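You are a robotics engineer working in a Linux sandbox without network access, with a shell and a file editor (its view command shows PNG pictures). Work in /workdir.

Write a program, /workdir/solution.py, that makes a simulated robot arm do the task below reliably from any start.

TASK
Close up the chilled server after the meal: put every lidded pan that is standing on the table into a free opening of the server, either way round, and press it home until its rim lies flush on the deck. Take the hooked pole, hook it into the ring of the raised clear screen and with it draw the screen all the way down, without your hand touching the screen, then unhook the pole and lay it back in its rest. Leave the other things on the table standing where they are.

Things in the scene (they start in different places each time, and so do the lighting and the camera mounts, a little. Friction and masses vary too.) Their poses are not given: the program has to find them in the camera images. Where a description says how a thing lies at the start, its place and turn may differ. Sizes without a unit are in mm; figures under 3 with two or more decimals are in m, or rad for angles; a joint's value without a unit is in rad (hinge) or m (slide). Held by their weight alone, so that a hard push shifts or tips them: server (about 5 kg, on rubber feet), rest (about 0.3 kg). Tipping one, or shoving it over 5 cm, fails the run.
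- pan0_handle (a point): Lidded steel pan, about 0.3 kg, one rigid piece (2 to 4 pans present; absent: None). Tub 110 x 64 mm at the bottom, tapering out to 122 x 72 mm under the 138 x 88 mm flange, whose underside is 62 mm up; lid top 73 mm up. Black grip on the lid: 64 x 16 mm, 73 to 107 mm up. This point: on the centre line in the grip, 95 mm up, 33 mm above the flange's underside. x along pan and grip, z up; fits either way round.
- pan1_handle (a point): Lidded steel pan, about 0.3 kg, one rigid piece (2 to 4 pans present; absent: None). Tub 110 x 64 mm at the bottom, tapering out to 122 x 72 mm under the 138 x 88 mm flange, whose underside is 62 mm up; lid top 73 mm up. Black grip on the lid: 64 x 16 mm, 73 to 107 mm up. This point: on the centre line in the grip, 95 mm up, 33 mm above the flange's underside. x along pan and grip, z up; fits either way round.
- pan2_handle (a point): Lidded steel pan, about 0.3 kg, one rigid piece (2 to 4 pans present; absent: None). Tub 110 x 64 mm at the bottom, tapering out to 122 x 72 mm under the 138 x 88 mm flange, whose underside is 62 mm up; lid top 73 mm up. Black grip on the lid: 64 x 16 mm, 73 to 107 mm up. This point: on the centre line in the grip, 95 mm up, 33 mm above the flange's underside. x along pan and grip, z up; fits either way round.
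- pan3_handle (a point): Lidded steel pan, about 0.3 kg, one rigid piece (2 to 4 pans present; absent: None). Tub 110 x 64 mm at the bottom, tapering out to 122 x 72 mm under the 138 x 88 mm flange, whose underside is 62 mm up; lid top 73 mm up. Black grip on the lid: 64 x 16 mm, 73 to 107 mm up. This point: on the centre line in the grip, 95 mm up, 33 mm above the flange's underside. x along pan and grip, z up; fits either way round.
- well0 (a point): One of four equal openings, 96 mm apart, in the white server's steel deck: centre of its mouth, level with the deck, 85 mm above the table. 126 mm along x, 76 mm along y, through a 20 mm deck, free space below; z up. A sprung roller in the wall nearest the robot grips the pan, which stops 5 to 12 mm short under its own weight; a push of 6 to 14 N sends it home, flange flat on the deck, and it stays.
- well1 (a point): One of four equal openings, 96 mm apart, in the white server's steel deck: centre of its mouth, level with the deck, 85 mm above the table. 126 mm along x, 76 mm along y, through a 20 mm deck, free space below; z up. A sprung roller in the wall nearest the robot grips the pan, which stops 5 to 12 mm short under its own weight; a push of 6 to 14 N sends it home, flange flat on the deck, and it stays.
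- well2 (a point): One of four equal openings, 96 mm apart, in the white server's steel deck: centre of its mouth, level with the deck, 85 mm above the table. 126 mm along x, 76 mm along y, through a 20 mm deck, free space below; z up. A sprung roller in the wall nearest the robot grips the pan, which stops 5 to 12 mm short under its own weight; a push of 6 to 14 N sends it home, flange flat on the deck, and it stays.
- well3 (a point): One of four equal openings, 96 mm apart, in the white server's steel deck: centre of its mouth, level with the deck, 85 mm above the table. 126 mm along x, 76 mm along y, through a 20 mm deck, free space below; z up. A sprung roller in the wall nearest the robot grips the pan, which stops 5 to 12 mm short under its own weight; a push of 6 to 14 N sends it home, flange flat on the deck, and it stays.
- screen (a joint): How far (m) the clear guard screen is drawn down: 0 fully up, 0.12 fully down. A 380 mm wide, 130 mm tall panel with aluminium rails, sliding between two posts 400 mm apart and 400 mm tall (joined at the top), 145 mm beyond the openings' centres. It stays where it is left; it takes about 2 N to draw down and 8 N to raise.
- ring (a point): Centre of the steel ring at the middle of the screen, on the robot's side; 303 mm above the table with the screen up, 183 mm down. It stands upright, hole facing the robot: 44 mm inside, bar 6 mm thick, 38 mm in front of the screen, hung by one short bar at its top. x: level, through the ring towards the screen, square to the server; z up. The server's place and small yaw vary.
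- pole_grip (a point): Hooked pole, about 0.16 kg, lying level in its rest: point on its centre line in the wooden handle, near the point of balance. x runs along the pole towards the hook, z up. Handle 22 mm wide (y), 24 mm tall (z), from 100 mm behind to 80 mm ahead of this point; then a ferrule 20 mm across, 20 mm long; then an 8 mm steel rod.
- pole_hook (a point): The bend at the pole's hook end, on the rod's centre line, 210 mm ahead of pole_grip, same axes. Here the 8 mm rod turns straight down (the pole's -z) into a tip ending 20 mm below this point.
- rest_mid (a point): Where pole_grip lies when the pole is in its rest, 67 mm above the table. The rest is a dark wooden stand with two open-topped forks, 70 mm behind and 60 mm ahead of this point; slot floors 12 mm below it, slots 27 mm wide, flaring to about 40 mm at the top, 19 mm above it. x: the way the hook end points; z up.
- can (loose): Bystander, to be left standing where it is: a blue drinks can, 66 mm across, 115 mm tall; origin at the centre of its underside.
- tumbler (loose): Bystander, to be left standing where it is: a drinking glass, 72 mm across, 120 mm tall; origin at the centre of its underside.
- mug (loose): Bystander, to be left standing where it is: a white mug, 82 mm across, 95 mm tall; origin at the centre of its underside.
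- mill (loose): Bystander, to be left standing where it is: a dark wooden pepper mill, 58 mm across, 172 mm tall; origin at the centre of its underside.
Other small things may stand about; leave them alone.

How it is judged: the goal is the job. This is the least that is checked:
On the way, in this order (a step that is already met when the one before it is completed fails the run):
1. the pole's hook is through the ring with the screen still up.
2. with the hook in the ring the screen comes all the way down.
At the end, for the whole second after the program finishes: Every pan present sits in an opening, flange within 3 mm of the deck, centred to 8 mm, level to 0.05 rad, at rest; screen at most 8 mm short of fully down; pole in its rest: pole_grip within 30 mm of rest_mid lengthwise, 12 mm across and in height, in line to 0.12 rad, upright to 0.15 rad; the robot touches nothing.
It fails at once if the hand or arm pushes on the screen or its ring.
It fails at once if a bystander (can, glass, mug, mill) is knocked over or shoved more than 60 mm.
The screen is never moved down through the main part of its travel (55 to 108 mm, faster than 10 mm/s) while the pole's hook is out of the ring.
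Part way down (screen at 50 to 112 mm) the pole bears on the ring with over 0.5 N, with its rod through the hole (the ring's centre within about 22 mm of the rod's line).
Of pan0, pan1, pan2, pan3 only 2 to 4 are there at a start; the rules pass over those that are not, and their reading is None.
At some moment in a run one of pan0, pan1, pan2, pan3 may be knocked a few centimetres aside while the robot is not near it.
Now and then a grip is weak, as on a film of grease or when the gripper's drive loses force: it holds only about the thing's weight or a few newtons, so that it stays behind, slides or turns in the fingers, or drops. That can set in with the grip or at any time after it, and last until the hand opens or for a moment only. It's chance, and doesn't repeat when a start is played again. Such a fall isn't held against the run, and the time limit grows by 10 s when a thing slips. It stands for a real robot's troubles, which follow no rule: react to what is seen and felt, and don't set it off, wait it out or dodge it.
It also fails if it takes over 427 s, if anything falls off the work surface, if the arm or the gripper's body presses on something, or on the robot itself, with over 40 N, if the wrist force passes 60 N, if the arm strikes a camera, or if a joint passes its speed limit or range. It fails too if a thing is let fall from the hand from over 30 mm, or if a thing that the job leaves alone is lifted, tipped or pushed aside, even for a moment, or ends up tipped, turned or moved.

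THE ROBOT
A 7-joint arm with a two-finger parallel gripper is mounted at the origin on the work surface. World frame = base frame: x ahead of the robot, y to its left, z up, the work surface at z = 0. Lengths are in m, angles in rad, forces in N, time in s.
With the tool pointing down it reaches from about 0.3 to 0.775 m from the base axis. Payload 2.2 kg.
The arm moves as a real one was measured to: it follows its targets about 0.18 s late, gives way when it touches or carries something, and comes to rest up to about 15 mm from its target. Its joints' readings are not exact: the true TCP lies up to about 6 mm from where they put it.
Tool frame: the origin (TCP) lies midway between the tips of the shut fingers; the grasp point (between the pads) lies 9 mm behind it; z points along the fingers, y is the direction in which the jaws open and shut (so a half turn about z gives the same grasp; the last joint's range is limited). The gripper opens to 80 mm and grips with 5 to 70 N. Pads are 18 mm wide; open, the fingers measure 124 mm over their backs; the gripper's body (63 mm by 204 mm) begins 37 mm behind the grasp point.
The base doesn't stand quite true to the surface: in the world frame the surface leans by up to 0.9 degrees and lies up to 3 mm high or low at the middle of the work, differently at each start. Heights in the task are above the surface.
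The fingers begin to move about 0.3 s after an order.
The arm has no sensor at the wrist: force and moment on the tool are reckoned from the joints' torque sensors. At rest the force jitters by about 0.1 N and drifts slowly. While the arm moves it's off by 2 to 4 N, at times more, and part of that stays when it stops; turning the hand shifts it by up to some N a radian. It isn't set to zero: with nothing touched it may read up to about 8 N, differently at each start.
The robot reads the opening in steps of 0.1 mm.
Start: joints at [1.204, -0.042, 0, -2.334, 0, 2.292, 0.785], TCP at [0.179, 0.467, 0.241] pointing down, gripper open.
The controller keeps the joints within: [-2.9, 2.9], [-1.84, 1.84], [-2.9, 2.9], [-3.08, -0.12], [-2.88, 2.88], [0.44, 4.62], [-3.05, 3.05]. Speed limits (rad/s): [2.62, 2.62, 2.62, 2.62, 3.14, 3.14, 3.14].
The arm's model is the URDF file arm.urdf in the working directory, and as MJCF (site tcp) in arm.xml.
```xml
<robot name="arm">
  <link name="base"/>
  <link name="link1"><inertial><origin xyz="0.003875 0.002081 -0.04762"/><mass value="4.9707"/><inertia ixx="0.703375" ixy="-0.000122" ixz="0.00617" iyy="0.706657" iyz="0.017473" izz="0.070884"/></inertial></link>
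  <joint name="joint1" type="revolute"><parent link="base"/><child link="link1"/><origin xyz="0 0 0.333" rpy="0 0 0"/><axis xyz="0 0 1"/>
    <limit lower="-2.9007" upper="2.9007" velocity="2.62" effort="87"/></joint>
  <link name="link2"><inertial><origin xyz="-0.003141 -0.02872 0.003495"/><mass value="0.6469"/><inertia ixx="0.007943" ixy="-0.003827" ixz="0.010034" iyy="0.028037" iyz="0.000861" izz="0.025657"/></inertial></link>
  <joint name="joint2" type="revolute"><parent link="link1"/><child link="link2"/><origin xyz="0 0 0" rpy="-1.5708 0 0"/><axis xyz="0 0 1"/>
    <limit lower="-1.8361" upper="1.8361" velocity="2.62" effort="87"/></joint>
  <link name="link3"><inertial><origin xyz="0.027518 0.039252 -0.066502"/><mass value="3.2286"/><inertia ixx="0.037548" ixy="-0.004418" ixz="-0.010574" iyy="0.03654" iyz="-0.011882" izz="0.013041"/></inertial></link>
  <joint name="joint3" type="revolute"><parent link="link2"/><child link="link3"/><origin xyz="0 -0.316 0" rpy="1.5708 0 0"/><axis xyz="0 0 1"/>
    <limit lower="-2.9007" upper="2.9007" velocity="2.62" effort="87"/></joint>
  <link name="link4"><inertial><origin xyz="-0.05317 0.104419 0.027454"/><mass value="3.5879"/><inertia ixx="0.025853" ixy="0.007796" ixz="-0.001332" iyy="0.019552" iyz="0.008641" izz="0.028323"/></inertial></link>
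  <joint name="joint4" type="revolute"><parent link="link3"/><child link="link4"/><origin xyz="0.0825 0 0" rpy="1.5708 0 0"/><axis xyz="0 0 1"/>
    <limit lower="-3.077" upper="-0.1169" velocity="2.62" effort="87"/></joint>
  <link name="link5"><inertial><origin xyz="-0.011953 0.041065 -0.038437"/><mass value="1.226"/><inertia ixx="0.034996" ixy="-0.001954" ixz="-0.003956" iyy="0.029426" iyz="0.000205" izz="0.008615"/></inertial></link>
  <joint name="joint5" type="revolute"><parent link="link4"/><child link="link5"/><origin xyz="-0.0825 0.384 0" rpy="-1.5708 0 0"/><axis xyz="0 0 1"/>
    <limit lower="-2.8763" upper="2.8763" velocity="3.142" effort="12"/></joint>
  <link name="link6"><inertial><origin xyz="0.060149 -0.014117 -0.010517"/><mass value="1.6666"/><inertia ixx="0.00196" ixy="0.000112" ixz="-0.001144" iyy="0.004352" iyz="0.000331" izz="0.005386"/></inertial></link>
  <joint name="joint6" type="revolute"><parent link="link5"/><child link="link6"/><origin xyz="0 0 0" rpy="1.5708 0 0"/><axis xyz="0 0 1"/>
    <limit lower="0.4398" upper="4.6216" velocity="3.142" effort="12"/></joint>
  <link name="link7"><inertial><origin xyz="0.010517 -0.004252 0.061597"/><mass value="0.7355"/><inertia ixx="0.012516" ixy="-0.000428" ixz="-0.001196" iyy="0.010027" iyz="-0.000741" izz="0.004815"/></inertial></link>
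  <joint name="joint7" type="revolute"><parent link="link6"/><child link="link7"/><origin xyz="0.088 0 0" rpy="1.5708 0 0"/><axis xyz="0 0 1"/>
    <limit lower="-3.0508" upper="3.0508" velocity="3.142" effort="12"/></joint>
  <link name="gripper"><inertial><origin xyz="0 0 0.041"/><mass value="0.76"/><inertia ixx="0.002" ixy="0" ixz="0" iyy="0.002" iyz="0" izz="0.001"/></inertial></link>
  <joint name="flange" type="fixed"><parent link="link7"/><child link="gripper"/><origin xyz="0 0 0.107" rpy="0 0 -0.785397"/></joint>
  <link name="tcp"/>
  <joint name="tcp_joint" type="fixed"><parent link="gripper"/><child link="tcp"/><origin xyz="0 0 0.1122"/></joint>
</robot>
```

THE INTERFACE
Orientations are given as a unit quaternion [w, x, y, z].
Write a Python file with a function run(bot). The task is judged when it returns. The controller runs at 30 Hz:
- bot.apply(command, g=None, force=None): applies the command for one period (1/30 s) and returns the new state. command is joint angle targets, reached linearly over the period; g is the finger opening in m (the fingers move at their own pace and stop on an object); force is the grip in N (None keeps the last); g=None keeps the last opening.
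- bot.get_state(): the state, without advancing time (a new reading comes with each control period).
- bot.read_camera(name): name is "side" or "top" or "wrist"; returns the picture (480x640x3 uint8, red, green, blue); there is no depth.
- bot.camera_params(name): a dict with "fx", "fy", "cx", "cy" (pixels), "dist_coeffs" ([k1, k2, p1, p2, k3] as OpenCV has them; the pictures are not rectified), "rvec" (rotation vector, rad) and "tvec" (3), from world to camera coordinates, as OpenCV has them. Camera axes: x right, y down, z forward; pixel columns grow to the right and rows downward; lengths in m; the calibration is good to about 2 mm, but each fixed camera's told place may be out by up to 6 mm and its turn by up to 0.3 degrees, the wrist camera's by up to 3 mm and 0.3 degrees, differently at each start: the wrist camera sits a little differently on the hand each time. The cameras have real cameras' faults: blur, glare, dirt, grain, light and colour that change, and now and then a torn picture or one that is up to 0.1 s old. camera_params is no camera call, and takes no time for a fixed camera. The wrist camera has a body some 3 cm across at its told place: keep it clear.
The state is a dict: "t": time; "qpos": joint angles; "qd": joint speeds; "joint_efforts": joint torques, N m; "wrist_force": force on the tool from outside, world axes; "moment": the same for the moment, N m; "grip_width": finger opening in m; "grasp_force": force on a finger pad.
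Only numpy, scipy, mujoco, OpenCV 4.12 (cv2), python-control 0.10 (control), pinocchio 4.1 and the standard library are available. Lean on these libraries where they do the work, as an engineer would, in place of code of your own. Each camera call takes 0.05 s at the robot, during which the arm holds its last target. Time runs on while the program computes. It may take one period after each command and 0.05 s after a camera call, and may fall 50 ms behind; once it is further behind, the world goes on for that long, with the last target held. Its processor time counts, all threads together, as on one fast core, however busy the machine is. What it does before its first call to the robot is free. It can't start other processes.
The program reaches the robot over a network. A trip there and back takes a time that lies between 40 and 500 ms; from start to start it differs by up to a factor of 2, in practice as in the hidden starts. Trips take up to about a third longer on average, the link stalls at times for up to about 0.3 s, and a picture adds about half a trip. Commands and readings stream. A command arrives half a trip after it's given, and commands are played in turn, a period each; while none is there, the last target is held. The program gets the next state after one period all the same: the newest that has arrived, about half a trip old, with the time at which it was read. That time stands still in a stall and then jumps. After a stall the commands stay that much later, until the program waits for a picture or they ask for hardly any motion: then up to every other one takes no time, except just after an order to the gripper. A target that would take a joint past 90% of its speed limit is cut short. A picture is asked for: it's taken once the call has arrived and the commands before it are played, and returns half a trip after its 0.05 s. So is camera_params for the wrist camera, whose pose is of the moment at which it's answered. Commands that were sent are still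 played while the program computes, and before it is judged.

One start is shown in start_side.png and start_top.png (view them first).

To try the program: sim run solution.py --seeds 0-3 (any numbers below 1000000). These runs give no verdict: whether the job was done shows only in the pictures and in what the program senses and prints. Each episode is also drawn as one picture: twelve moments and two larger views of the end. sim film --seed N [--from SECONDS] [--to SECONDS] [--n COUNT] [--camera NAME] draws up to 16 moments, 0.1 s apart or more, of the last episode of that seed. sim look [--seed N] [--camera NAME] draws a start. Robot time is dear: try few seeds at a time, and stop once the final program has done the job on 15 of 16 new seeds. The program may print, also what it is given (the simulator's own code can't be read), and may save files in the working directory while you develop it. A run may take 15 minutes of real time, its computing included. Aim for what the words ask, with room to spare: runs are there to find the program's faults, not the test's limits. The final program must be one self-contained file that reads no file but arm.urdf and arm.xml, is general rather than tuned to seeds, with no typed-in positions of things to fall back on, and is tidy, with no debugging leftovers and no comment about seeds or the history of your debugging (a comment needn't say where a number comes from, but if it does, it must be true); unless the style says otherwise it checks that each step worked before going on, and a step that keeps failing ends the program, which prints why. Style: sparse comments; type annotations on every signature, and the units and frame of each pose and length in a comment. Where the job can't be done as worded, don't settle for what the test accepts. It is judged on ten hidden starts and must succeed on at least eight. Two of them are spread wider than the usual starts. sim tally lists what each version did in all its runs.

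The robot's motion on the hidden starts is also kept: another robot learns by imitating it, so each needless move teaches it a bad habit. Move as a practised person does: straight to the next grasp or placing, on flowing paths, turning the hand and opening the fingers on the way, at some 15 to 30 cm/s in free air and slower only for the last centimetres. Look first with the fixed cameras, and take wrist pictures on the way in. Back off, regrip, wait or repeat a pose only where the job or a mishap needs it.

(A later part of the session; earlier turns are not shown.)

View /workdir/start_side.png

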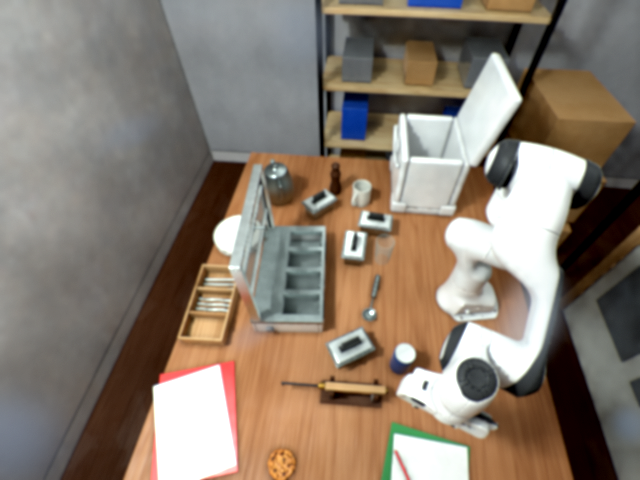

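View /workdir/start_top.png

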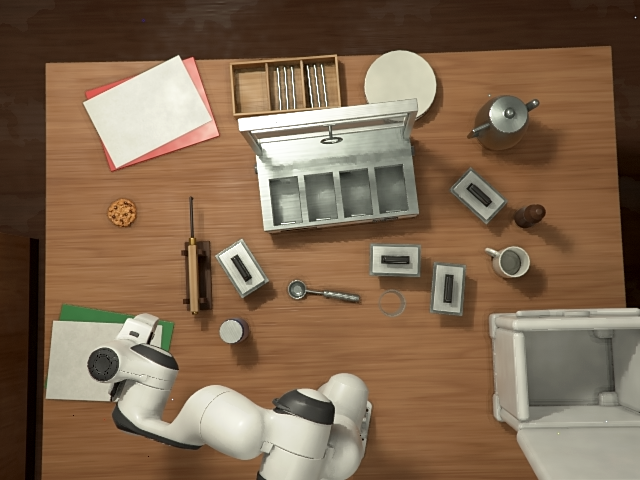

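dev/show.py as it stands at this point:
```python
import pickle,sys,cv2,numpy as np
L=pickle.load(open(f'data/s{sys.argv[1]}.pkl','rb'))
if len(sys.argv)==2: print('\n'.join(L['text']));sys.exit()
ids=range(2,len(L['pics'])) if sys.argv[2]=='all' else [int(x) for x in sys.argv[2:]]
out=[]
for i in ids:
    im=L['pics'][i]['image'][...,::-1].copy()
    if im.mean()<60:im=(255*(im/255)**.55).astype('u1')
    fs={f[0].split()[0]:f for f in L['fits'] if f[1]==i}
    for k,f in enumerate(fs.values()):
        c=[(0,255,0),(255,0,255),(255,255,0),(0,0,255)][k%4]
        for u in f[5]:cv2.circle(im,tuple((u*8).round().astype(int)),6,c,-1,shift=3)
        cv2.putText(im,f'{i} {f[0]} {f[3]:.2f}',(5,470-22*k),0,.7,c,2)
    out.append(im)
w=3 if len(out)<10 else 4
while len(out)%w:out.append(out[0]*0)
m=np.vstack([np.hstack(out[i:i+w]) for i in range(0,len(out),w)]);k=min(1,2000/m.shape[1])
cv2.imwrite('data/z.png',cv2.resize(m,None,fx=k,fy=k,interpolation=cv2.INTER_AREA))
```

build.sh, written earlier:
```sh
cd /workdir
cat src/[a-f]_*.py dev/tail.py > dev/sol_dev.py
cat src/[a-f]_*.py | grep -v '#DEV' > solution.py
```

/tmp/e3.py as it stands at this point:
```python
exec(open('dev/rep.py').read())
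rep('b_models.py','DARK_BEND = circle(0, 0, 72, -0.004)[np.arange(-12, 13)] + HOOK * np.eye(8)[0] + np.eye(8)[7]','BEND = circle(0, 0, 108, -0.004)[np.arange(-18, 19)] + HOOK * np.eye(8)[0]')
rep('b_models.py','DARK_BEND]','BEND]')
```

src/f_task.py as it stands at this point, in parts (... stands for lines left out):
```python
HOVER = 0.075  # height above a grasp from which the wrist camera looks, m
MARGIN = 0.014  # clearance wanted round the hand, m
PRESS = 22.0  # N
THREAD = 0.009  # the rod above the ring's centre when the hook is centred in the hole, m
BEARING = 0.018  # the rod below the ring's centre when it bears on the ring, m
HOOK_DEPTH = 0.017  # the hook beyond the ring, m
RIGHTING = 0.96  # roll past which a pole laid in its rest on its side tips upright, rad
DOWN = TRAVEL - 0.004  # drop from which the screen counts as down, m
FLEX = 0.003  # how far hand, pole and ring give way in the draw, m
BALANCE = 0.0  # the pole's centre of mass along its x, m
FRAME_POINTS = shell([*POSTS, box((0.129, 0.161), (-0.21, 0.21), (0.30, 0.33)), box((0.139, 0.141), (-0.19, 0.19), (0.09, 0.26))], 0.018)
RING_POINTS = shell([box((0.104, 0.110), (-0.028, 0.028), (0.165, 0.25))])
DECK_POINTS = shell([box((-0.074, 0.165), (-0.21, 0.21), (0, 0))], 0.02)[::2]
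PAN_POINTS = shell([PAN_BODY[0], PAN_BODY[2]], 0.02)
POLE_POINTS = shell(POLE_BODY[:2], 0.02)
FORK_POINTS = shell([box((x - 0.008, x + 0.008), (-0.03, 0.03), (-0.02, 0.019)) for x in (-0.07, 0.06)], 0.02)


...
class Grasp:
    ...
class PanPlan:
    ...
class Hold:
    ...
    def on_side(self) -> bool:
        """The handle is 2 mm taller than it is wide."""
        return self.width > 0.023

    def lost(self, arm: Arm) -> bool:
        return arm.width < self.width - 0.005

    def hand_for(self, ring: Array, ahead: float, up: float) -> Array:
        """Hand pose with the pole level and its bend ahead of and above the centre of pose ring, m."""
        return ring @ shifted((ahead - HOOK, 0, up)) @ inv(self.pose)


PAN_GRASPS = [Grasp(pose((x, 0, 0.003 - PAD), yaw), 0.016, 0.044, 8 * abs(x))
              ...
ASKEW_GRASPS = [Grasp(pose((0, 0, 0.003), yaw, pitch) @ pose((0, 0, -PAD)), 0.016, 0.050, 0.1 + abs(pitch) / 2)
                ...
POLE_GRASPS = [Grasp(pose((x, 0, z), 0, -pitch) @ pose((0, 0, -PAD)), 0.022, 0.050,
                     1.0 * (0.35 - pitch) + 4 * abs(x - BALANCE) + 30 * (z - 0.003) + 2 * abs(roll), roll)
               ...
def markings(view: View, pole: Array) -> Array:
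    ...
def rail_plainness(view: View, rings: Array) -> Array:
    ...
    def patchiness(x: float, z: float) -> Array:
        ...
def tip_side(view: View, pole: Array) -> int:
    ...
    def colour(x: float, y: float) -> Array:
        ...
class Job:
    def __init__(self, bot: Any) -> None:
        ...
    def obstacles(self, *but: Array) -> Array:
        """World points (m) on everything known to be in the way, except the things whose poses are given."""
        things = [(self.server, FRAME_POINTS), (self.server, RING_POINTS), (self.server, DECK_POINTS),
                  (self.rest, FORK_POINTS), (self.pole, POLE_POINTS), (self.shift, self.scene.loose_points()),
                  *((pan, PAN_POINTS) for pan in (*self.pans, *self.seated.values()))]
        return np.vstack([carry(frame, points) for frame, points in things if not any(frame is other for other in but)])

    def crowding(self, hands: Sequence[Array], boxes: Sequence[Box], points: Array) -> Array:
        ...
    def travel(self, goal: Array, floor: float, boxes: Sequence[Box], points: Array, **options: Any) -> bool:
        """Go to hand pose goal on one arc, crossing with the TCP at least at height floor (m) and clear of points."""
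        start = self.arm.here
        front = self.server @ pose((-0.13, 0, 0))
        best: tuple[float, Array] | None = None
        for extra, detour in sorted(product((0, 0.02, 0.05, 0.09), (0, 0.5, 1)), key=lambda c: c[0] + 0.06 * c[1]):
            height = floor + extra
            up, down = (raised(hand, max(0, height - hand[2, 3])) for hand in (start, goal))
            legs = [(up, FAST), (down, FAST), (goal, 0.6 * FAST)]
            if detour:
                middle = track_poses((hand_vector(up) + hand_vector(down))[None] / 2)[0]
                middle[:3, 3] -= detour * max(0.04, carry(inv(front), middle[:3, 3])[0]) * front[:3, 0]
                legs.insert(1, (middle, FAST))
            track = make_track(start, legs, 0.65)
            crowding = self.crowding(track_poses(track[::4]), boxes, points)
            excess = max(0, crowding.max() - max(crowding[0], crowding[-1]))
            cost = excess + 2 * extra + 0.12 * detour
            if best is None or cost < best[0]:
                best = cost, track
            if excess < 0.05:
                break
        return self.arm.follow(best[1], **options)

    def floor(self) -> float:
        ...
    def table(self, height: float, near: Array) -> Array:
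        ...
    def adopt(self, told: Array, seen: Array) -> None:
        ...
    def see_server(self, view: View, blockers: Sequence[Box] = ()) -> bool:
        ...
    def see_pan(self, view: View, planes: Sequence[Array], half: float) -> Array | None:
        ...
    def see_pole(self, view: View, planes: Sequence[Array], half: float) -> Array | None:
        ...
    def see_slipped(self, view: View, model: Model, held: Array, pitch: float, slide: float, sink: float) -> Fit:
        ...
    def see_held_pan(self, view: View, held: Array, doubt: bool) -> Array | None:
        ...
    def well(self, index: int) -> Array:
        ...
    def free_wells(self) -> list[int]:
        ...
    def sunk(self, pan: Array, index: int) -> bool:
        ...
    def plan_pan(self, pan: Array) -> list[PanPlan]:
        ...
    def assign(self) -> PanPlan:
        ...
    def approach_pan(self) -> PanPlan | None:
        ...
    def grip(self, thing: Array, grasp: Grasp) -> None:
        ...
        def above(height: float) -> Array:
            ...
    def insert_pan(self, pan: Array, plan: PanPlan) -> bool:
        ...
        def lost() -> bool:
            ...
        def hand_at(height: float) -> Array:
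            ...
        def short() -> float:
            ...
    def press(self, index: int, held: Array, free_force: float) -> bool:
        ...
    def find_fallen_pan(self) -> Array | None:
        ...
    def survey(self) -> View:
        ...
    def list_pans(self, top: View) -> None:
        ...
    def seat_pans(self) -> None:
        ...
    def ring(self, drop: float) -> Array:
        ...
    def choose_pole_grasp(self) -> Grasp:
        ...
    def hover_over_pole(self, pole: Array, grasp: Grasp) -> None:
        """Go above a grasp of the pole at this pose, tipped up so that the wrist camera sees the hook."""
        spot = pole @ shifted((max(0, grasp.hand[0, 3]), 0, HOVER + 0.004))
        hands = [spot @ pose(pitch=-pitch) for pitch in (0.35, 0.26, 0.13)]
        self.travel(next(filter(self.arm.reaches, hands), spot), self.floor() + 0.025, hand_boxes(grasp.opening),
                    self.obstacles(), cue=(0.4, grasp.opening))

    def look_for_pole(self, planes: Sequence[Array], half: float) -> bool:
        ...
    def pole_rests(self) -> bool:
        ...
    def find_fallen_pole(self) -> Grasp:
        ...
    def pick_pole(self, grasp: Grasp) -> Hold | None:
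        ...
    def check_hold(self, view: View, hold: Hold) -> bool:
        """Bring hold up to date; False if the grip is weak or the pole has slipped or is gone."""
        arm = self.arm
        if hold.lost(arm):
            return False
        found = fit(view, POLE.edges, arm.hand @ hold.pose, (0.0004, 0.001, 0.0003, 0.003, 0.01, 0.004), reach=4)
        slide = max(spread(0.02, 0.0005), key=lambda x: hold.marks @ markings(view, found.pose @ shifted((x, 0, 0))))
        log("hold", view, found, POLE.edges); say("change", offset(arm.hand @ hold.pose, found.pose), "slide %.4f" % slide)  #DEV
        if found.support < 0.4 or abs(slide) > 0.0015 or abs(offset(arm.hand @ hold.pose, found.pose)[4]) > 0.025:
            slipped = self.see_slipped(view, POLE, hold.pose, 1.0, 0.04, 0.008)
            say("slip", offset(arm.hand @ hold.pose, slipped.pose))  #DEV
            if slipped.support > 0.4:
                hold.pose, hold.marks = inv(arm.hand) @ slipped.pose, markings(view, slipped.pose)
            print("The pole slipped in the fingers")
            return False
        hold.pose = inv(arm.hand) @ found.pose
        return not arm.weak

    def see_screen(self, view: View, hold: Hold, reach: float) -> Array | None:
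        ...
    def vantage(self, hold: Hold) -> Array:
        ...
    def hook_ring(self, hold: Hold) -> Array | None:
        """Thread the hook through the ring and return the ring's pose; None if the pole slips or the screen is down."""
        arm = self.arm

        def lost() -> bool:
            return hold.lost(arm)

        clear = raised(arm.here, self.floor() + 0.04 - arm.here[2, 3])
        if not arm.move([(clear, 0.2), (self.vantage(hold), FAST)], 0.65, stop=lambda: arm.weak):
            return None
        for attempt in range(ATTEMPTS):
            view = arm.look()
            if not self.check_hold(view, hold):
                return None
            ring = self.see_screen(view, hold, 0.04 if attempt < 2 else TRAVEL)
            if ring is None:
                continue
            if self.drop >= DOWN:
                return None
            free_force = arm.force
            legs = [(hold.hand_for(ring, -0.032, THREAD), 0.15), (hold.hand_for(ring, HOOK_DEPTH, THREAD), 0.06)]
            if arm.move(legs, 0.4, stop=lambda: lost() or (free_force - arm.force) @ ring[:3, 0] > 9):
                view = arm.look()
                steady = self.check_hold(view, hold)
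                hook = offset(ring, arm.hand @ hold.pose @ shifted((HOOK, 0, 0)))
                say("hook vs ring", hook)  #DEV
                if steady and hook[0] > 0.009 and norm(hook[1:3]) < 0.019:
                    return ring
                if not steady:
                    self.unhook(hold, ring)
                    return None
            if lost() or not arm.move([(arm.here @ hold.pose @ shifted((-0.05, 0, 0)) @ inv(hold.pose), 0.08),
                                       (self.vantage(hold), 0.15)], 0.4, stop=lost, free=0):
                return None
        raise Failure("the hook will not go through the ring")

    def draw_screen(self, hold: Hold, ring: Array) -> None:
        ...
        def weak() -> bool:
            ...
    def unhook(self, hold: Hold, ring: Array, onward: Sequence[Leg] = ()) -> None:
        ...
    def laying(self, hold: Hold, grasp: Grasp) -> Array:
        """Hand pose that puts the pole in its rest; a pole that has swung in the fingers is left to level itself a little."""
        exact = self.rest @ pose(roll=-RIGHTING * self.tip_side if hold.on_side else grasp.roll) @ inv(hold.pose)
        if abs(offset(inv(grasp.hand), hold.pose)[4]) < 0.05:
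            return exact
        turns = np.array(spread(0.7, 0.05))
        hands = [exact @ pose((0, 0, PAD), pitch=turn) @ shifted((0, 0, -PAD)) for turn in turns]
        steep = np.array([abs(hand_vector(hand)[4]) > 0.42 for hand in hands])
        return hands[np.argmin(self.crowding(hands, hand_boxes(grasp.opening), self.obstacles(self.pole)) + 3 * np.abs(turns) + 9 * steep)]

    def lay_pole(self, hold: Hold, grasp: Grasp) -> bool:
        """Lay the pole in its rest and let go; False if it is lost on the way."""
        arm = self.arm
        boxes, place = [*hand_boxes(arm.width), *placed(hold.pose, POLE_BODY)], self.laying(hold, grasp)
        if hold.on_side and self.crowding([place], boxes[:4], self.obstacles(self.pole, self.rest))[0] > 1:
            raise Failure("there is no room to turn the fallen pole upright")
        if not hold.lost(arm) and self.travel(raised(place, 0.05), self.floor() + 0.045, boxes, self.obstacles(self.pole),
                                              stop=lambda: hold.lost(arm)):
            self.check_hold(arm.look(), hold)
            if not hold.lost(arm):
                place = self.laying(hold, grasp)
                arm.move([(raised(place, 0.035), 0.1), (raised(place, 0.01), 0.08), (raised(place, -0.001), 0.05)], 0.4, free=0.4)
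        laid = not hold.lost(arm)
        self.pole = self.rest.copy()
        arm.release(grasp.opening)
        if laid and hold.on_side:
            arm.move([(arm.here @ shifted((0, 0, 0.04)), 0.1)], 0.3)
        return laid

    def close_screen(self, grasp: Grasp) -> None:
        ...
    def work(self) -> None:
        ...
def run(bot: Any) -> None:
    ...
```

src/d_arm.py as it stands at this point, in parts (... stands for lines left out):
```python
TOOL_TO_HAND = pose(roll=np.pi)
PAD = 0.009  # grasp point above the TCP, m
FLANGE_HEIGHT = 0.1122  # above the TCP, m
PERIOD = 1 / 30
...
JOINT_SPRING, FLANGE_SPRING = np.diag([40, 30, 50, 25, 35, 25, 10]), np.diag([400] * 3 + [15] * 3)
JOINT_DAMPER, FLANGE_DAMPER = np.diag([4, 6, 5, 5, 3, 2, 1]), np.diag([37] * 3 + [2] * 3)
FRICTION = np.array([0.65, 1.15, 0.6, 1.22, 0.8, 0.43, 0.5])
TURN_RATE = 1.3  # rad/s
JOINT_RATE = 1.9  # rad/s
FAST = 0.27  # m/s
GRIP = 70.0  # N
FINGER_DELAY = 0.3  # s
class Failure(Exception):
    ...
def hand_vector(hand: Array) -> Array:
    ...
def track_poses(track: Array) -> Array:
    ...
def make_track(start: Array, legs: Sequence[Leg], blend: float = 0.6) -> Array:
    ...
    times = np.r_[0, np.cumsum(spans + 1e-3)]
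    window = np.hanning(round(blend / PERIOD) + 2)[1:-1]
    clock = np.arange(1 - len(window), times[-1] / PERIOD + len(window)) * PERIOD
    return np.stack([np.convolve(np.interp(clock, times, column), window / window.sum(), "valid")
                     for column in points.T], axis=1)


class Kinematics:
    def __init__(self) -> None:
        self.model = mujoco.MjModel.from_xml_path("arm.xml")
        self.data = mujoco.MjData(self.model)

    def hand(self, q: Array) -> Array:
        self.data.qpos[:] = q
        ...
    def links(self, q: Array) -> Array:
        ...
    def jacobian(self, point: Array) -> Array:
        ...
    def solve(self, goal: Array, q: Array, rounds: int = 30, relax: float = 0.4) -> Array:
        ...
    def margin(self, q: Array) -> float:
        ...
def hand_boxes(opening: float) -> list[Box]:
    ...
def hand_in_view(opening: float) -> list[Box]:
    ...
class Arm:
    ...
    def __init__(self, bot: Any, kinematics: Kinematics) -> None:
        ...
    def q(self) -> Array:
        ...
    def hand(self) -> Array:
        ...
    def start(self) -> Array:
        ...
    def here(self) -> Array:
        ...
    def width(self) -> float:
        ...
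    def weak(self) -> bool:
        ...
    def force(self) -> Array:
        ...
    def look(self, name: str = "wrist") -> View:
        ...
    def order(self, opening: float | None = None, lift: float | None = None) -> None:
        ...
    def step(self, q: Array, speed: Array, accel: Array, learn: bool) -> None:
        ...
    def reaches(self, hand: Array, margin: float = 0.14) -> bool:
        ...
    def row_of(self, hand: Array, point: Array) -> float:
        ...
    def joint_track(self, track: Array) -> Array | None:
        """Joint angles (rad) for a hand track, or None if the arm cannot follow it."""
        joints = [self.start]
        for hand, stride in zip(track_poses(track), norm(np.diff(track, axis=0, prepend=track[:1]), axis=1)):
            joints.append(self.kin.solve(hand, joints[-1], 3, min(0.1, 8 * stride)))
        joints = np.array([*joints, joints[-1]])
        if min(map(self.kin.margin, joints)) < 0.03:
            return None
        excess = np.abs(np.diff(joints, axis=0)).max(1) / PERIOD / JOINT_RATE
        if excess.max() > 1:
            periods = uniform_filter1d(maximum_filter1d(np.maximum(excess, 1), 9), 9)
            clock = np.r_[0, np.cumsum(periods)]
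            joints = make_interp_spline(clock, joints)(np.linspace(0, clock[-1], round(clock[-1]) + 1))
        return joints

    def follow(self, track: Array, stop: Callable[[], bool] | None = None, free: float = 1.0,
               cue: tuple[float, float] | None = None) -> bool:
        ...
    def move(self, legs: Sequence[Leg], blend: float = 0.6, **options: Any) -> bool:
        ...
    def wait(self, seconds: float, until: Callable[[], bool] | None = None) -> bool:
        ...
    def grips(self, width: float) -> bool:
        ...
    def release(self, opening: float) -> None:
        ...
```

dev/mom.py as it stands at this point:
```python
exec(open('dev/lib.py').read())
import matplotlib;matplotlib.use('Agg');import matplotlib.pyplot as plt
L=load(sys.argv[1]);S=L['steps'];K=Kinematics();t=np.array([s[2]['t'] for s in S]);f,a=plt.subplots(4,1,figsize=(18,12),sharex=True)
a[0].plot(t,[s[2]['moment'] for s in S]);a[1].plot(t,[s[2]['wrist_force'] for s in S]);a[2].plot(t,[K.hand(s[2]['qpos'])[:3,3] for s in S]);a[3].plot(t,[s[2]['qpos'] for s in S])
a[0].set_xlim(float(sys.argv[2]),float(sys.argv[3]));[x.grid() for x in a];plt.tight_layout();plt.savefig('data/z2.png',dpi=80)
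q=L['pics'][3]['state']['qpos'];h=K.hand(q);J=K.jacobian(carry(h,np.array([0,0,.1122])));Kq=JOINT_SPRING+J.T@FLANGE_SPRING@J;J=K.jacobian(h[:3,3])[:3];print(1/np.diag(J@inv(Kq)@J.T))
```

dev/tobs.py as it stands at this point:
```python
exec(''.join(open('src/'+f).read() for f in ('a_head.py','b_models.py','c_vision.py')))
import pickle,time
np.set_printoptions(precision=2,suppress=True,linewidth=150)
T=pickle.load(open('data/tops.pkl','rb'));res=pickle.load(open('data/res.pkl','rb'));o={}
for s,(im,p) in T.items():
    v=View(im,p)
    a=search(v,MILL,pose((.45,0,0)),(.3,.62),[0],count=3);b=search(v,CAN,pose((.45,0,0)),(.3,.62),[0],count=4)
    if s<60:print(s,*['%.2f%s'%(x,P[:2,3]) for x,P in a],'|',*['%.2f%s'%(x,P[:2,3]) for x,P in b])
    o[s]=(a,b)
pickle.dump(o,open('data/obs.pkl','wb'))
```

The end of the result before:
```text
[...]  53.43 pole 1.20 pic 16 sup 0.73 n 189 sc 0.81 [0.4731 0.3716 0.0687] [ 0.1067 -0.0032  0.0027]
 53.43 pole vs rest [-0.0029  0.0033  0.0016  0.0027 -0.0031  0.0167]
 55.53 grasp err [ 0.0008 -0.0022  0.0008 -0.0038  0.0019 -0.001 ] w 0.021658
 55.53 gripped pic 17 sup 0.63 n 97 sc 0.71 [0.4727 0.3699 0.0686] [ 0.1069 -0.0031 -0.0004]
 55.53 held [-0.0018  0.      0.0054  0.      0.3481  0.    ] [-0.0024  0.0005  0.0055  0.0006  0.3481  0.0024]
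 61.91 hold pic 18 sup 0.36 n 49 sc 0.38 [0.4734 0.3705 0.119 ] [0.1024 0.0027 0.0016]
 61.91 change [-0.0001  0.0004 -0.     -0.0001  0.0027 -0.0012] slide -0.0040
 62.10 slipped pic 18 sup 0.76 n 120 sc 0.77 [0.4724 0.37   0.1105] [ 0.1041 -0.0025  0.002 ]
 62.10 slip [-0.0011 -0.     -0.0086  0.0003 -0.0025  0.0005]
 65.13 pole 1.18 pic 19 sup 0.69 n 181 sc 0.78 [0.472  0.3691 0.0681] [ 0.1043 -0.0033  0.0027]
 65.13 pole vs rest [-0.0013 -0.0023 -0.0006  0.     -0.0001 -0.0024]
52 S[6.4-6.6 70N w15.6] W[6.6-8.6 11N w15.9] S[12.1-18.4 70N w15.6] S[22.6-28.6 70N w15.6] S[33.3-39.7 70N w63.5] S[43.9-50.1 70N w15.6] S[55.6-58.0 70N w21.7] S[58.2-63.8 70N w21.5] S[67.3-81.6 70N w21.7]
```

```bash
cd /workdir && cat > /tmp/e10.py <<'E'
exec(open('dev/rep.py').read())
between('f_task.py','''        start = self.arm.here
        front =''','    def floor','''        start, front = self.arm.here, self.server @ pose((-0.13, 0, 0))
        best: tuple[float, Array] | None = None
        for extra, detour in sorted(product((0, 0.02, 0.05, 0.09), (0, 0.5, 1)), key=lambda c: c[0] + 0.06 * c[1]):
            up, down = (raised(hand, max(0, floor + extra - hand[2, 3])) for hand in (start, goal))
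            depth = carry(inv(front), (up + down)[:3, 3] / 2)[0]
            crossing = arc(up, down, -detour * max(0.04, depth) * front[:3, 0])
            track = make_track(start, [*((hand, FAST) for hand in crossing), (goal, 0.6 * FAST)], 0.65)
            crowding = self.crowding(track_poses(track[::4]), boxes, points)
            excess = max(0, crowding.max() - max(crowding[0], crowding[-1]))
            cost = excess + 2 * extra + 0.12 * detour
            if (best is None or cost < best[0]) and self.arm.joint_track(track) is not None:
                best = cost, track
                if excess < 0.05:
                    break
        if best is None:
            raise Failure("there is no way to the next place within the arm's reach")
        return self.arm.follow(best[1], **options)

''')
rep('d_arm.py','''class Kinematics:''','''def arc(start: Array, end: Array, bulge: Array) -> Array:
    """Hand poses from start to end, bowed aside by bulge (m, world axes) and as far as it takes to clear the base."""
    a, b = hand_vector(start), hand_vector(end)
    share = np.linspace(0, 1, 9)[:, None]
    middle = (a + b)[:2] / 2 + bulge[:2]
    middle *= max(1, min(INNER_REACH, norm(a[:2]), norm(b[:2])) / norm(middle))
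    return track_poses(a + share * (b - a) + 4 * share * (1 - share) * np.r_[middle - (a + b)[:2] / 2, np.zeros(4)])


class Kinematics:''')
rep('d_arm.py','''GRIP = 70''','''INNER_REACH = 0.34  # from the base axis, m
GRIP = 70''')
between('f_task.py','''        clear = raised(arm.here''','''            return None
        for attempt''','''        if not self.travel(self.vantage(hold), self.floor() + 0.04, hold.boxes(), self.obstacles(self.pole), stop=lambda: arm.weak):
''')
rep('f_task.py','''    def hand_for(self''','''    def boxes(self) -> list[Box]:
        """Hand and pole, hand frame."""
        return [*hand_boxes(self.width), *placed(self.pose, POLE_BODY)]

    def hand_for(self''')
rep('f_task.py','boxes, place = [*hand_boxes(arm.width), *placed(hold.pose, POLE_BODY)], self','boxes, place = hold.boxes(), self')
rep('f_task.py','1.0, 0.04, 0.008)','1.0, 0.04, 0.016)')
E
python /tmp/e10.py; sh build.sh; cat > dev/dry.py <<'E'
# dry run of the planner on stored top pictures with an ideal arm: reach, clearance, lengths
exec(open('dev/lib.py').read())
T=pickle.load(open('data/tops.pkl','rb'));L=load(20);K=Kinematics()
class B:
    def __init__(s,k):s.k=k;s.st=dict(L['pics'][0]['state'])
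    def get_state(s):return s.st
    def camera_params(s,n):return L['pics'][2]['params'] if n=='wrist' else T[s.k][1]
    def read_camera(s,n):return T[s.k][0]
for k in range(int(sys.argv[1]),int(sys.argv[2])):
    b=B(k);J=Job(b);arm=J.arm;rep=[];J.server_seen=True
    side=np.array([norm(J.scene.mill[:2,3]-p[:2,3]) for p in J.pans])
    def fol(track,**kw):
        jt=arm.joint_track(track)
        if jt is None:raise Failure('reach')
        arm.state=b.st=dict(b.st,qpos=jt[-1]);arm.at_rest=True
        if len(jt)>1.25*len(track):rep.append('slow %.1f'%(len(jt)/len(track)))
        fol.track=track;return True
    arm.follow=fol;tr=J.travel
    def travel(goal,floor,boxes,points,**kw):
        tr(goal,floor,boxes,points);c=clearance(track_poses(fol.track[::2]),boxes,points)
        if c.min()<min(.006,c[0]-.001,c[-1]-.001):rep.append('tight %.3f #%d'%(c.min(),travel.n))
        travel.n+=1;return True
    travel.n=0;J.travel=travel
    try:
        while J.pans:
            J.pans.sort(key=lambda pan: norm(pan[:2, 3] - arm.here[:2, 3]));plan=J.assign();g=plan.grasp
            if plan.cost>1:rep.append('cost %.1f'%plan.cost)
            J.travel(raised(J.pans[0]@g.hand,HOVER),J.floor()+.04,hand_boxes(g.opening),J.obstacles());pan=J.pans.pop(0);arm.move([(pan@g.hand,.1)]);held=inv(g.hand)
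            at=lambda h:J.well(plan.well)@shifted((0,0,h))@pose(yaw=plan.turn)@g.hand
            J.travel(at(.087),J.floor()+.022+PAN_HEIGHT-held[2,3],[*hand_boxes(g.width),*placed(held,PAN_BODY[:2])],J.obstacles());arm.move([(at(0),.1)]);J.seated[plan.well]=J.well(plan.well)
        g=J.choose_pole_grasp();J.hover_over_pole(J.pole,g);pick=J.pole@pose(roll=g.roll)@g.hand;arm.move([(pick,.1)]);h=Hold(inv(g.hand),.0215,None)
        c=clearance(pick[None],hand_boxes(.05),J.obstacles(J.pole))[0]
        if c<.009:rep.append('polegrasp %.3f'%c)
        v=J.vantage(h);J.travel(v,J.floor()+.04,h.boxes(),J.obstacles(J.pole))
        if arm.row_of(v,carry(J.ring(0),np.array([.043,0,-.083])))<10:rep.append('blind')
        arm.move([(h.hand_for(J.ring(0),-.032,THREAD),.15),(h.hand_for(J.ring(0),.017,THREAD),.06),(h.hand_for(J.ring(.12),.017,-.051),.12),(h.hand_for(J.ring(.12),.017,THREAD),.12),(h.hand_for(J.ring(.12),-.03,THREAD),.1)],.4);J.drop=.12
        if hand_vector(g.hand)[4]>-.2:arm.move([(J.vantage(h),.15)])
        J.travel(raised(pick,.05),J.floor()+.045,h.boxes(),J.obstacles(J.pole));arm.move([(pick,.1)]);J.hover_over_pole(J.pole,g)
    except Failure as e:rep.append('FAIL %s #%d'%(e,travel.n))
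    if rep:print(k,len(J.seated),*rep,sep=' | ')
E
for i in 0 30 60 90; do python dev/dry.py $i $((i+30)) > /tmp/dry$i.txt 2>&1 & done; wait; cat /tmp/dry{0,30,60,90}.txt
```

```text
16 | 3 | tight -0.006 #9
23 | 2 | tight -0.006 #7
32 | 4 | cost 1.5
33 | 3 | tight -0.001 #1
41 | 3 | tight -0.005 #9
44 | 3 | tight 0.004 #1
60 | 3 | tight 0.002 #1
63 | 3 | tight -0.003 #3
64 | 3 | polegrasp 0.009
65 | 2 | tight -0.006 #7
66 | 3 | tight -0.006 #9
73 | 2 | cost 1.0 | tight -0.006 #7
85 | 2 | tight -0.006 #7
90 | 2 | tight -0.006 #7
99 | 2 | tight -0.006 #7
101 | 3 | cost 1.1
103 | 2 | tight 0.002 #1 | tight -0.004 #7
104 | 2 | tight 0.005 #1
108 | 4 | tight -0.006 #11
109 | 2 | tight -0.006 #7
112 | 3 | tight 0.004 #3
```

```bash
cd /workdir && cat > /tmp/e11.py <<'E'
exec(open('dev/rep.py').read())
rep('f_task.py','box((0.104, 0.110), (-0.028, 0.028), (0.165, 0.25))','box((-0.003, 0.003), (-0.028, 0.028), (-0.05, 0.032))')
rep('f_task.py','(self.server, RING_POINTS)','(self.ring(self.drop), RING_POINTS)')
s=open('dev/dry.py').read().replace("rep.append('tight %.3f #%d'%(c.min(),travel.n))","""
            H=track_poses(fol.track[::2])[c.argmin()];d=[clearance(H[None],[b],points)[0] for b in boxes];bi=int(np.argmin(d));pt=min(points,key=lambda p:clearance(H[None],[boxes[bi]],p[None])[0])
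            rep.append('tight %.3f (%.3f) #%d at %d/%d box %d pt %s can %.2f mill %.2f'%(c.min(),c[0],travel.n,c.argmin(),len(c),bi,carry(inv(J.server),pt),norm(pt[:2]-J.scene.can[:2,3]),norm(pt[:2]-J.scene.mill[:2,3])))""").replace("range(int(sys.argv[1]),int(sys.argv[2]))","(range(int(sys.argv[1]),int(sys.argv[2])) if len(sys.argv)==3 else map(int,sys.argv[1:]))")
open('dev/dry.py','w').write(s)
E
python /tmp/e11.py; sh build.sh; python dev/dry.py 16 23 33 41 44 60 63 103 104 112
```

```text
16 | 3 | tight -0.006 (-0.004) #9 at 4/15 box 4 pt [-0.2103  0.3288 -0.006 ] can 0.15 mill 0.88
23 | 2 | tight -0.006 (-0.004) #7 at 4/15 box 4 pt [-0.2186  0.2731 -0.006 ] can 0.15 mill 0.88
33 | 3 | tight -0.001 (0.012) #1 at 5/30 box 5 pt [-0.074   0.1336  0.    ] can 0.26 mill 0.78
41 | 3 | tight -0.005 (-0.004) #9 at 4/17 box 4 pt [-0.2438  0.3719 -0.006 ] can 0.15 mill 0.92
44 | 3 | tight 0.004 (0.013) #1 at 5/38 box 5 pt [-0.074   0.0573  0.    ] can 0.27 mill 0.28
60 | 3 | tight 0.002 (0.012) #1 at 5/30 box 5 pt [-0.074   0.1336  0.    ] can 0.22 mill 0.67
63 | 3 | tight -0.003 (-0.000) #3 at 3/38 box 5 pt [-0.1831 -0.3512 -0.012 ] can 0.55 mill 0.39
103 | 2 | tight 0.002 (0.012) #1 at 5/30 box 5 pt [-0.074   0.1336  0.    ] can 0.22 mill 0.18 | tight -0.004 (-0.003) #7 at 3/15 box 4 pt [-0.071  0.267 -0.006] can 0.22 mill 0.29
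104 | 2 | tight 0.005 (0.013) #1 at 5/37 box 5 pt [-0.074  -0.0382  0.    ] can 0.28 mill 0.45
112 | 3 | tight 0.004 (0.013) #3 at 5/31 box 5 pt [-0.074  -0.0955  0.    ] can 0.37 mill 0.43
```

```bash
cd /workdir && cat > dev/audit.py <<'E'
exec(open('dev/lib.py').read())
K=Kinematics()
for s in sys.argv[1:]:
    L=load(s);S=[f for f in L['fits'] if f[0]=='server'];sc=[f for f in L['fits'] if f[0].startswith('screen')]
    if not sc:continue
    d=float(sc[0][0].split()[1]);sv=[f for f in S if f[1]==sc[0][1]][0][2];n=L['pics'][sc[0][1]]['step']
    H=np.array([K.hand(x[2]['qpos']) for x in L['steps'][:n:2]])
    ring=carry(sv@pose(RING_UP-[0,0,d]),shell([box((-.003,.003),(-.028,.028),(-.028,.032))],.004));fr=carry(sv,shell([*POSTS,box((0.129, 0.161), (-0.21, 0.21), (0.30, 0.33)),box((.133,.147),(-.19,.19),(.123-d,.253-d))],.008))
    c=[min(clearance(h,hand_boxes(.044),P,.06).min() for h in np.array_split(H,30)) for P in(ring,fr)]
    # pans after release, from the view at the bottom
    i=sc[-1][1];v=view_of(L['pics'][i]);B=[f for f in S if f[1]==i][0][2];hid=placed([f for f in L['fits'] if f[0]=='hold' and f[1]<=i][-1][2],POLE_BODY);z=[]
    for y in WELL_Y:
        w=B@pose((0,y,PAN_SEAT));f=best_fit(v,PAN.edges,[w@shifted(x) for x in product(spread(.003,.001),spread(.003,.001),spread(.012,.001))],(.003,.003,.006,.01,.01,.01),PAN.solids,hid,4)
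        if f.score>.7:z.append('%.1f'%(1000*offset(w,f.pose)[2]))
    print(s,'clear of ring %.0f mm, frame %.0f mm; pans up by'%(1000*c[0],1000*c[1]),*z)
E
python dev/audit.py 8 11 15 19 20 21 22 24 25 27 52 54
```

```text
8 clear of ring 16 mm, frame 41 mm; pans up by 1.3 -2.4
11 clear of ring 26 mm, frame 22 mm; pans up by 0.9 -0.6
15 clear of ring 17 mm, frame 41 mm; pans up by 2.7 1.9
19 clear of ring 16 mm, frame 17 mm; pans up by -2.8 -2.0
20 clear of ring 12 mm, frame 36 mm; pans up by -1.0
21 clear of ring 8 mm, frame 11 mm; pans up by 0.0 -0.8 -1.9 0.7
22 clear of ring 13 mm, frame 40 mm; pans up by -0.5 0.1 -2.1
24 clear of ring 43 mm, frame 33 mm; pans up by -2.5
25 clear of ring 13 mm, frame 41 mm; pans up by -3.2 -2.3
27 clear of ring 5 mm, frame 19 mm; pans up by -0.7 0.2 -1.6 -2.2
52 clear of ring 13 mm, frame -8 mm; pans up by -1.8 -1.3 -2.1 -0.8
54 clear of ring 18 mm, frame 37 mm; pans up by -1.9 -0.2
```

```bash
cd /workdir && cat > dev/audit2.py <<'E'
exec(open('dev/lib.py').read())
K=Kinematics()
for s in sys.argv[1:]:
    L=load(s);S=[f for f in L['fits'] if f[0]=='server'];sc=[f for f in L['fits'] if f[0].startswith('screen')]
    d=float(sc[0][0].split()[1]);sv=[f for f in S if f[1]==sc[0][1]][0][2];n=L['pics'][sc[0][1]]['step']
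    H=np.array([K.hand(x[2]['qpos']) for x in L['steps'][:n:2]])
    ring=carry(sv@pose(RING_UP-[0,0,d]),shell([box((-.003,.003),(-.028,.028),(-.028,.032))],.004));fr=carry(sv,shell([*POSTS,box((0.129, 0.161), (-0.21, 0.21), (0.30, 0.33)),box((.133,.147),(-.19,.19),(.123-d,.253-d))],.008))
    for name,P in(('ring',ring),('frame',fr)):
        c=np.array([np.concatenate([clearance(h,[b],P,.06) for h in np.array_split(H,30)]) for b in hand_boxes(.044)]);b,i=np.unravel_index(c.argmin(),c.shape)
        pt=min(P,key=lambda p:clearance(H[i][None],[hand_boxes(.044)[b]],p[None])[0])
        print(s,name,'%.3f box %d t %.1f'%(c.min(),b,L['steps'][2*i][2]['t']),eul(inv(sv)@H[i])[:4],'pt hand',carry(inv(H[i]),pt),'pt sv',carry(inv(sv),pt))
E
python dev/audit2.py 52 27 21 20 22 25; python dev/show.py 52 | grep -E "plan|server" | cut -c1-120; grep -n "geom" arm.xml | head
```

```text
52 ring 0.013 box 1 t 26.0 [ 0.0009  0.0469  0.1128 -0.0079] pt hand [ 0.1029 -0.0186  0.11  ] pt sv [0.104  0.028  0.2225]
52 frame -0.008 box 2 t 30.9 [ 0.0544 -0.2782  0.0804  1.8652] pt hand [ 0.0403 -0.0903  0.1559] pt sv [ 0.129  -0.212   0.2357]
27 ring 0.005 box 1 t 22.8 [ 0.0077 -0.0368  0.0733 -0.0872] pt hand [0.0945 0.0163 0.1108] pt sv [ 0.104  -0.028   0.1833]
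27 frame 0.019 box 1 t 23.4 [ 0.0179 -0.1948  0.073  -0.2319] pt hand [0.1079 0.0205 0.1091] pt sv [ 0.129  -0.1987  0.1807]
21 ring 0.008 box 1 t 22.6 [ 0.0055 -0.0316  0.0754 -0.1128] pt hand [0.0978 0.0144 0.1002] pt sv [ 0.104  -0.028   0.1759]
21 frame 0.011 box 0 t 27.7 [ 0.0115 -0.2182  0.1438 -1.1997] pt hand [0.0361 0.1121 0.0522] pt sv [ 0.129  -0.212   0.1964]
20 ring 0.012 box 1 t 23.6 [ 0.0038 -0.048   0.1138 -0.0027] pt hand [0.1001 0.0206 0.0749] pt sv [ 0.104  -0.028   0.1887]
20 frame 0.036 box 1 t 9.6 [0.0068 0.144  0.0382 0.    ] pt hand [ 0.122  -0.3561 -0.0378] pt sv [ 0.129 -0.212  0.   ]
22 ring 0.013 box 1 t 10.7 [ 0.0007  0.0467  0.0675 -0.0037] pt hand [ 0.103 -0.018  0.113] pt sv [0.104  0.028  0.1801]
22 frame 0.040 box 1 t 11.0 [ 0.0028  0.0466  0.0383 -0.0029] pt hand [ 0.1269 -0.2583 -0.0383] pt sv [ 0.129 -0.212  0.   ]
25 ring 0.013 box 1 t 10.2 [ 0.0004  0.0445  0.0824 -0.0068] pt hand [ 0.1034 -0.0159  0.1091] pt sv [0.104  0.028  0.1912]
25 frame 0.041 box 1 t 10.7 [ 0.0024  0.0443  0.0409 -0.0054] pt hand [ 0.1279 -0.2556 -0.0418] pt sv [ 0.129 -0.212  0.   ]
  1.72 plan 0.214 [ 0.      0.     -0.006   3.1416  0.      0.    ] 3 3.141592653589793
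 10.12 plan 0.174 [ 0.      0.     -0.006   3.1416  0.      0.    ] 3 3.141592653589793
 15.53 server pic 4 sup 0.85 n 177 sc 0.89 [0.609  0.025  0.0848] [-0.0854 -0.0015  0.0002]
 18.18 plan 0.268 [ 0.     0.    -0.006  0.     0.     0.   ] 2 0
 25.67 server pic 7 sup 0.88 n 200 sc 0.91 [0.6073 0.0253 0.0855] [-0.0821 -0.0022  0.0017]
 28.46 plan 0.843 [ 0.      0.     -0.006   1.5708  0.      0.    ] 0 0
 31.53 plan 0.438 [ 0.      0.     -0.006   1.5708  0.      0.    ] 0 0
 36.76 server pic 10 sup 0.60 n 82 sc 0.78 [0.6045 0.022  0.0839] [-0.0782 -0.0007  0.0016]
 39.51 plan 0.206 [ 0.     0.    -0.006  0.     0.     0.   ] 1 0
 41.94 plan 0.112 [ 0.     0.    -0.006  0.     0.     0.   ] 1 0
 47.11 server pic 13 sup 0.81 n 89 sc 0.87 [0.6056 0.0239 0.0846] [-0.0814 -0.0021  0.0031]
 70.46 server pic 21 sup 0.83 n 123 sc 0.86 [0.6075 0.0271 0.0859] [-0.08   -0.0038  0.0036]
 75.89 server pic 23 sup 0.59 n 119 sc 0.71 [0.6073 0.0285 0.086 ] [-0.0811 -0.0074  0.0025]
```

```bash
cd /workdir && cat > /tmp/e12.py <<'E'
exec(open('dev/rep.py').read())
rep('f_task.py','box((-0.003, 0.003), (-0.028, 0.028), (-0.05, 0.032))','box((-0.010, 0.003), (-0.032, 0.032), (-0.05, 0.032))')
rep('f_task.py','''            crowding = self.crowding(track_poses(track[::4]), boxes, points)
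            excess = max(0, crowding.max() - max(crowding[0], crowding[-1]))
''','''            samples = track[np.linspace(0, len(track) - 1, len(track) // 3).astype(int)]
            crowding = self.crowding(track_poses(samples), boxes, points)
            unavoidable = [crowding[end] * (norm((samples - samples[end])[:, :2], axis=1) < 0.02) for end in (0, -1)]
            excess = (crowding - np.maximum(*unavoidable)).max()
''')
rep('f_task.py','''hand_boxes(grasp.opening),
                    self.obstacles(), cue=(0.4, grasp.opening))''','''hand_boxes(grasp.opening),
                    self.obstacles(self.pole), cue=(0.4, grasp.opening))''')
s=open('dev/dry.py').read()
s=s.replace("        fol.track=track;return True","""        fol.track=track
        if J.drop==0 and not hasattr(J,'v'):
            H=track_poses(track[::2]);fol.c=np.minimum(fol.c,[clearance(H,hand_boxes(.044),carry(J.server,P),.06).min() for P in(RP,FRAME_POINTS)]+[clearance(H,hand_boxes(.044),J.scene.loose_points(),.06).min()])
        return True
    fol.c=np.ones(3)""").replace("        v=J.vantage(h)","        J.v=v=J.vantage(h)").replace("class B:","RP=shell([box((.104,.11),(-.028,.028),(.169,.25))],.005)\nclass B:")
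s=s.replace("    if rep:print","    if (fol.c<[.016,.012,.009]).any():rep.append('ring/frame/loose %s'%fol.c)\n    print('#',k,*fol.c,tt)\n    if rep:print").replace("        tr(goal,floor,boxes,points);","        global tt;t=time.process_time();tr(goal,floor,boxes,points);tt=max(tt,time.process_time()-t);").replace("    b=B(k);","    tt=0;b=B(k);")
open('dev/dry.py','w').write(s)
E
python /tmp/e12.py; sh build.sh; for i in 0 30 60 90; do python dev/dry.py $i $((i+30)) > /tmp/dry$i.txt 2>&1 & done; wait; cat /tmp/dry{0,30,60,90}.txt | grep -v '^#'; cat /tmp/dry{0,30,60,90}.txt | grep '^#' | cut -c3- | python -c "
import numpy as np,sys;a=np.loadtxt(sys.stdin);print(np.percentile(a[:,1:],[0,5,50,95,100],axis=0).round(3))"
```

```text
31 | 2 | ring/frame/loose [0.0265 0.0105 0.06  ]
32 | 4 | cost 1.5
33 | 3 | tight -0.001 (0.012) #1 at 5/30 box 5 pt [-0.074   0.1336  0.    ] can 0.26 mill 0.78
44 | 3 | tight 0.004 (0.013) #1 at 5/38 box 5 pt [-0.074   0.0573  0.    ] can 0.27 mill 0.28
52 | 4 | cost 1.0
60 | 3 | tight 0.002 (0.012) #1 at 5/30 box 5 pt [-0.074   0.1336  0.    ] can 0.22 mill 0.67
63 | 3 | tight -0.003 (-0.000) #3 at 3/38 box 5 pt [-0.1831 -0.3512 -0.012 ] can 0.55 mill 0.39
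64 | 3 | polegrasp 0.009 | ring/frame/loose [0.0257 0.0223 0.0089]
73 | 2 | cost 1.0
101 | 3 | cost 1.1
103 | 2 | tight 0.002 (0.012) #1 at 5/30 box 5 pt [-0.074   0.1336  0.    ] can 0.22 mill 0.18
104 | 2 | tight 0.005 (0.013) #1 at 5/37 box 5 pt [-0.074  -0.0382  0.    ] can 0.28 mill 0.45
112 | 3 | tight 0.004 (0.013) #3 at 5/31 box 5 pt [-0.074  -0.0955  0.    ] can 0.37 mill 0.43
[[0.02  0.01  0.009 0.037]
 [0.024 0.02  0.013 0.041]
 [0.026 0.042 0.033 0.049]
 [0.051 0.047 0.06  0.081]
 [0.058 0.047 0.06  0.113]]
```

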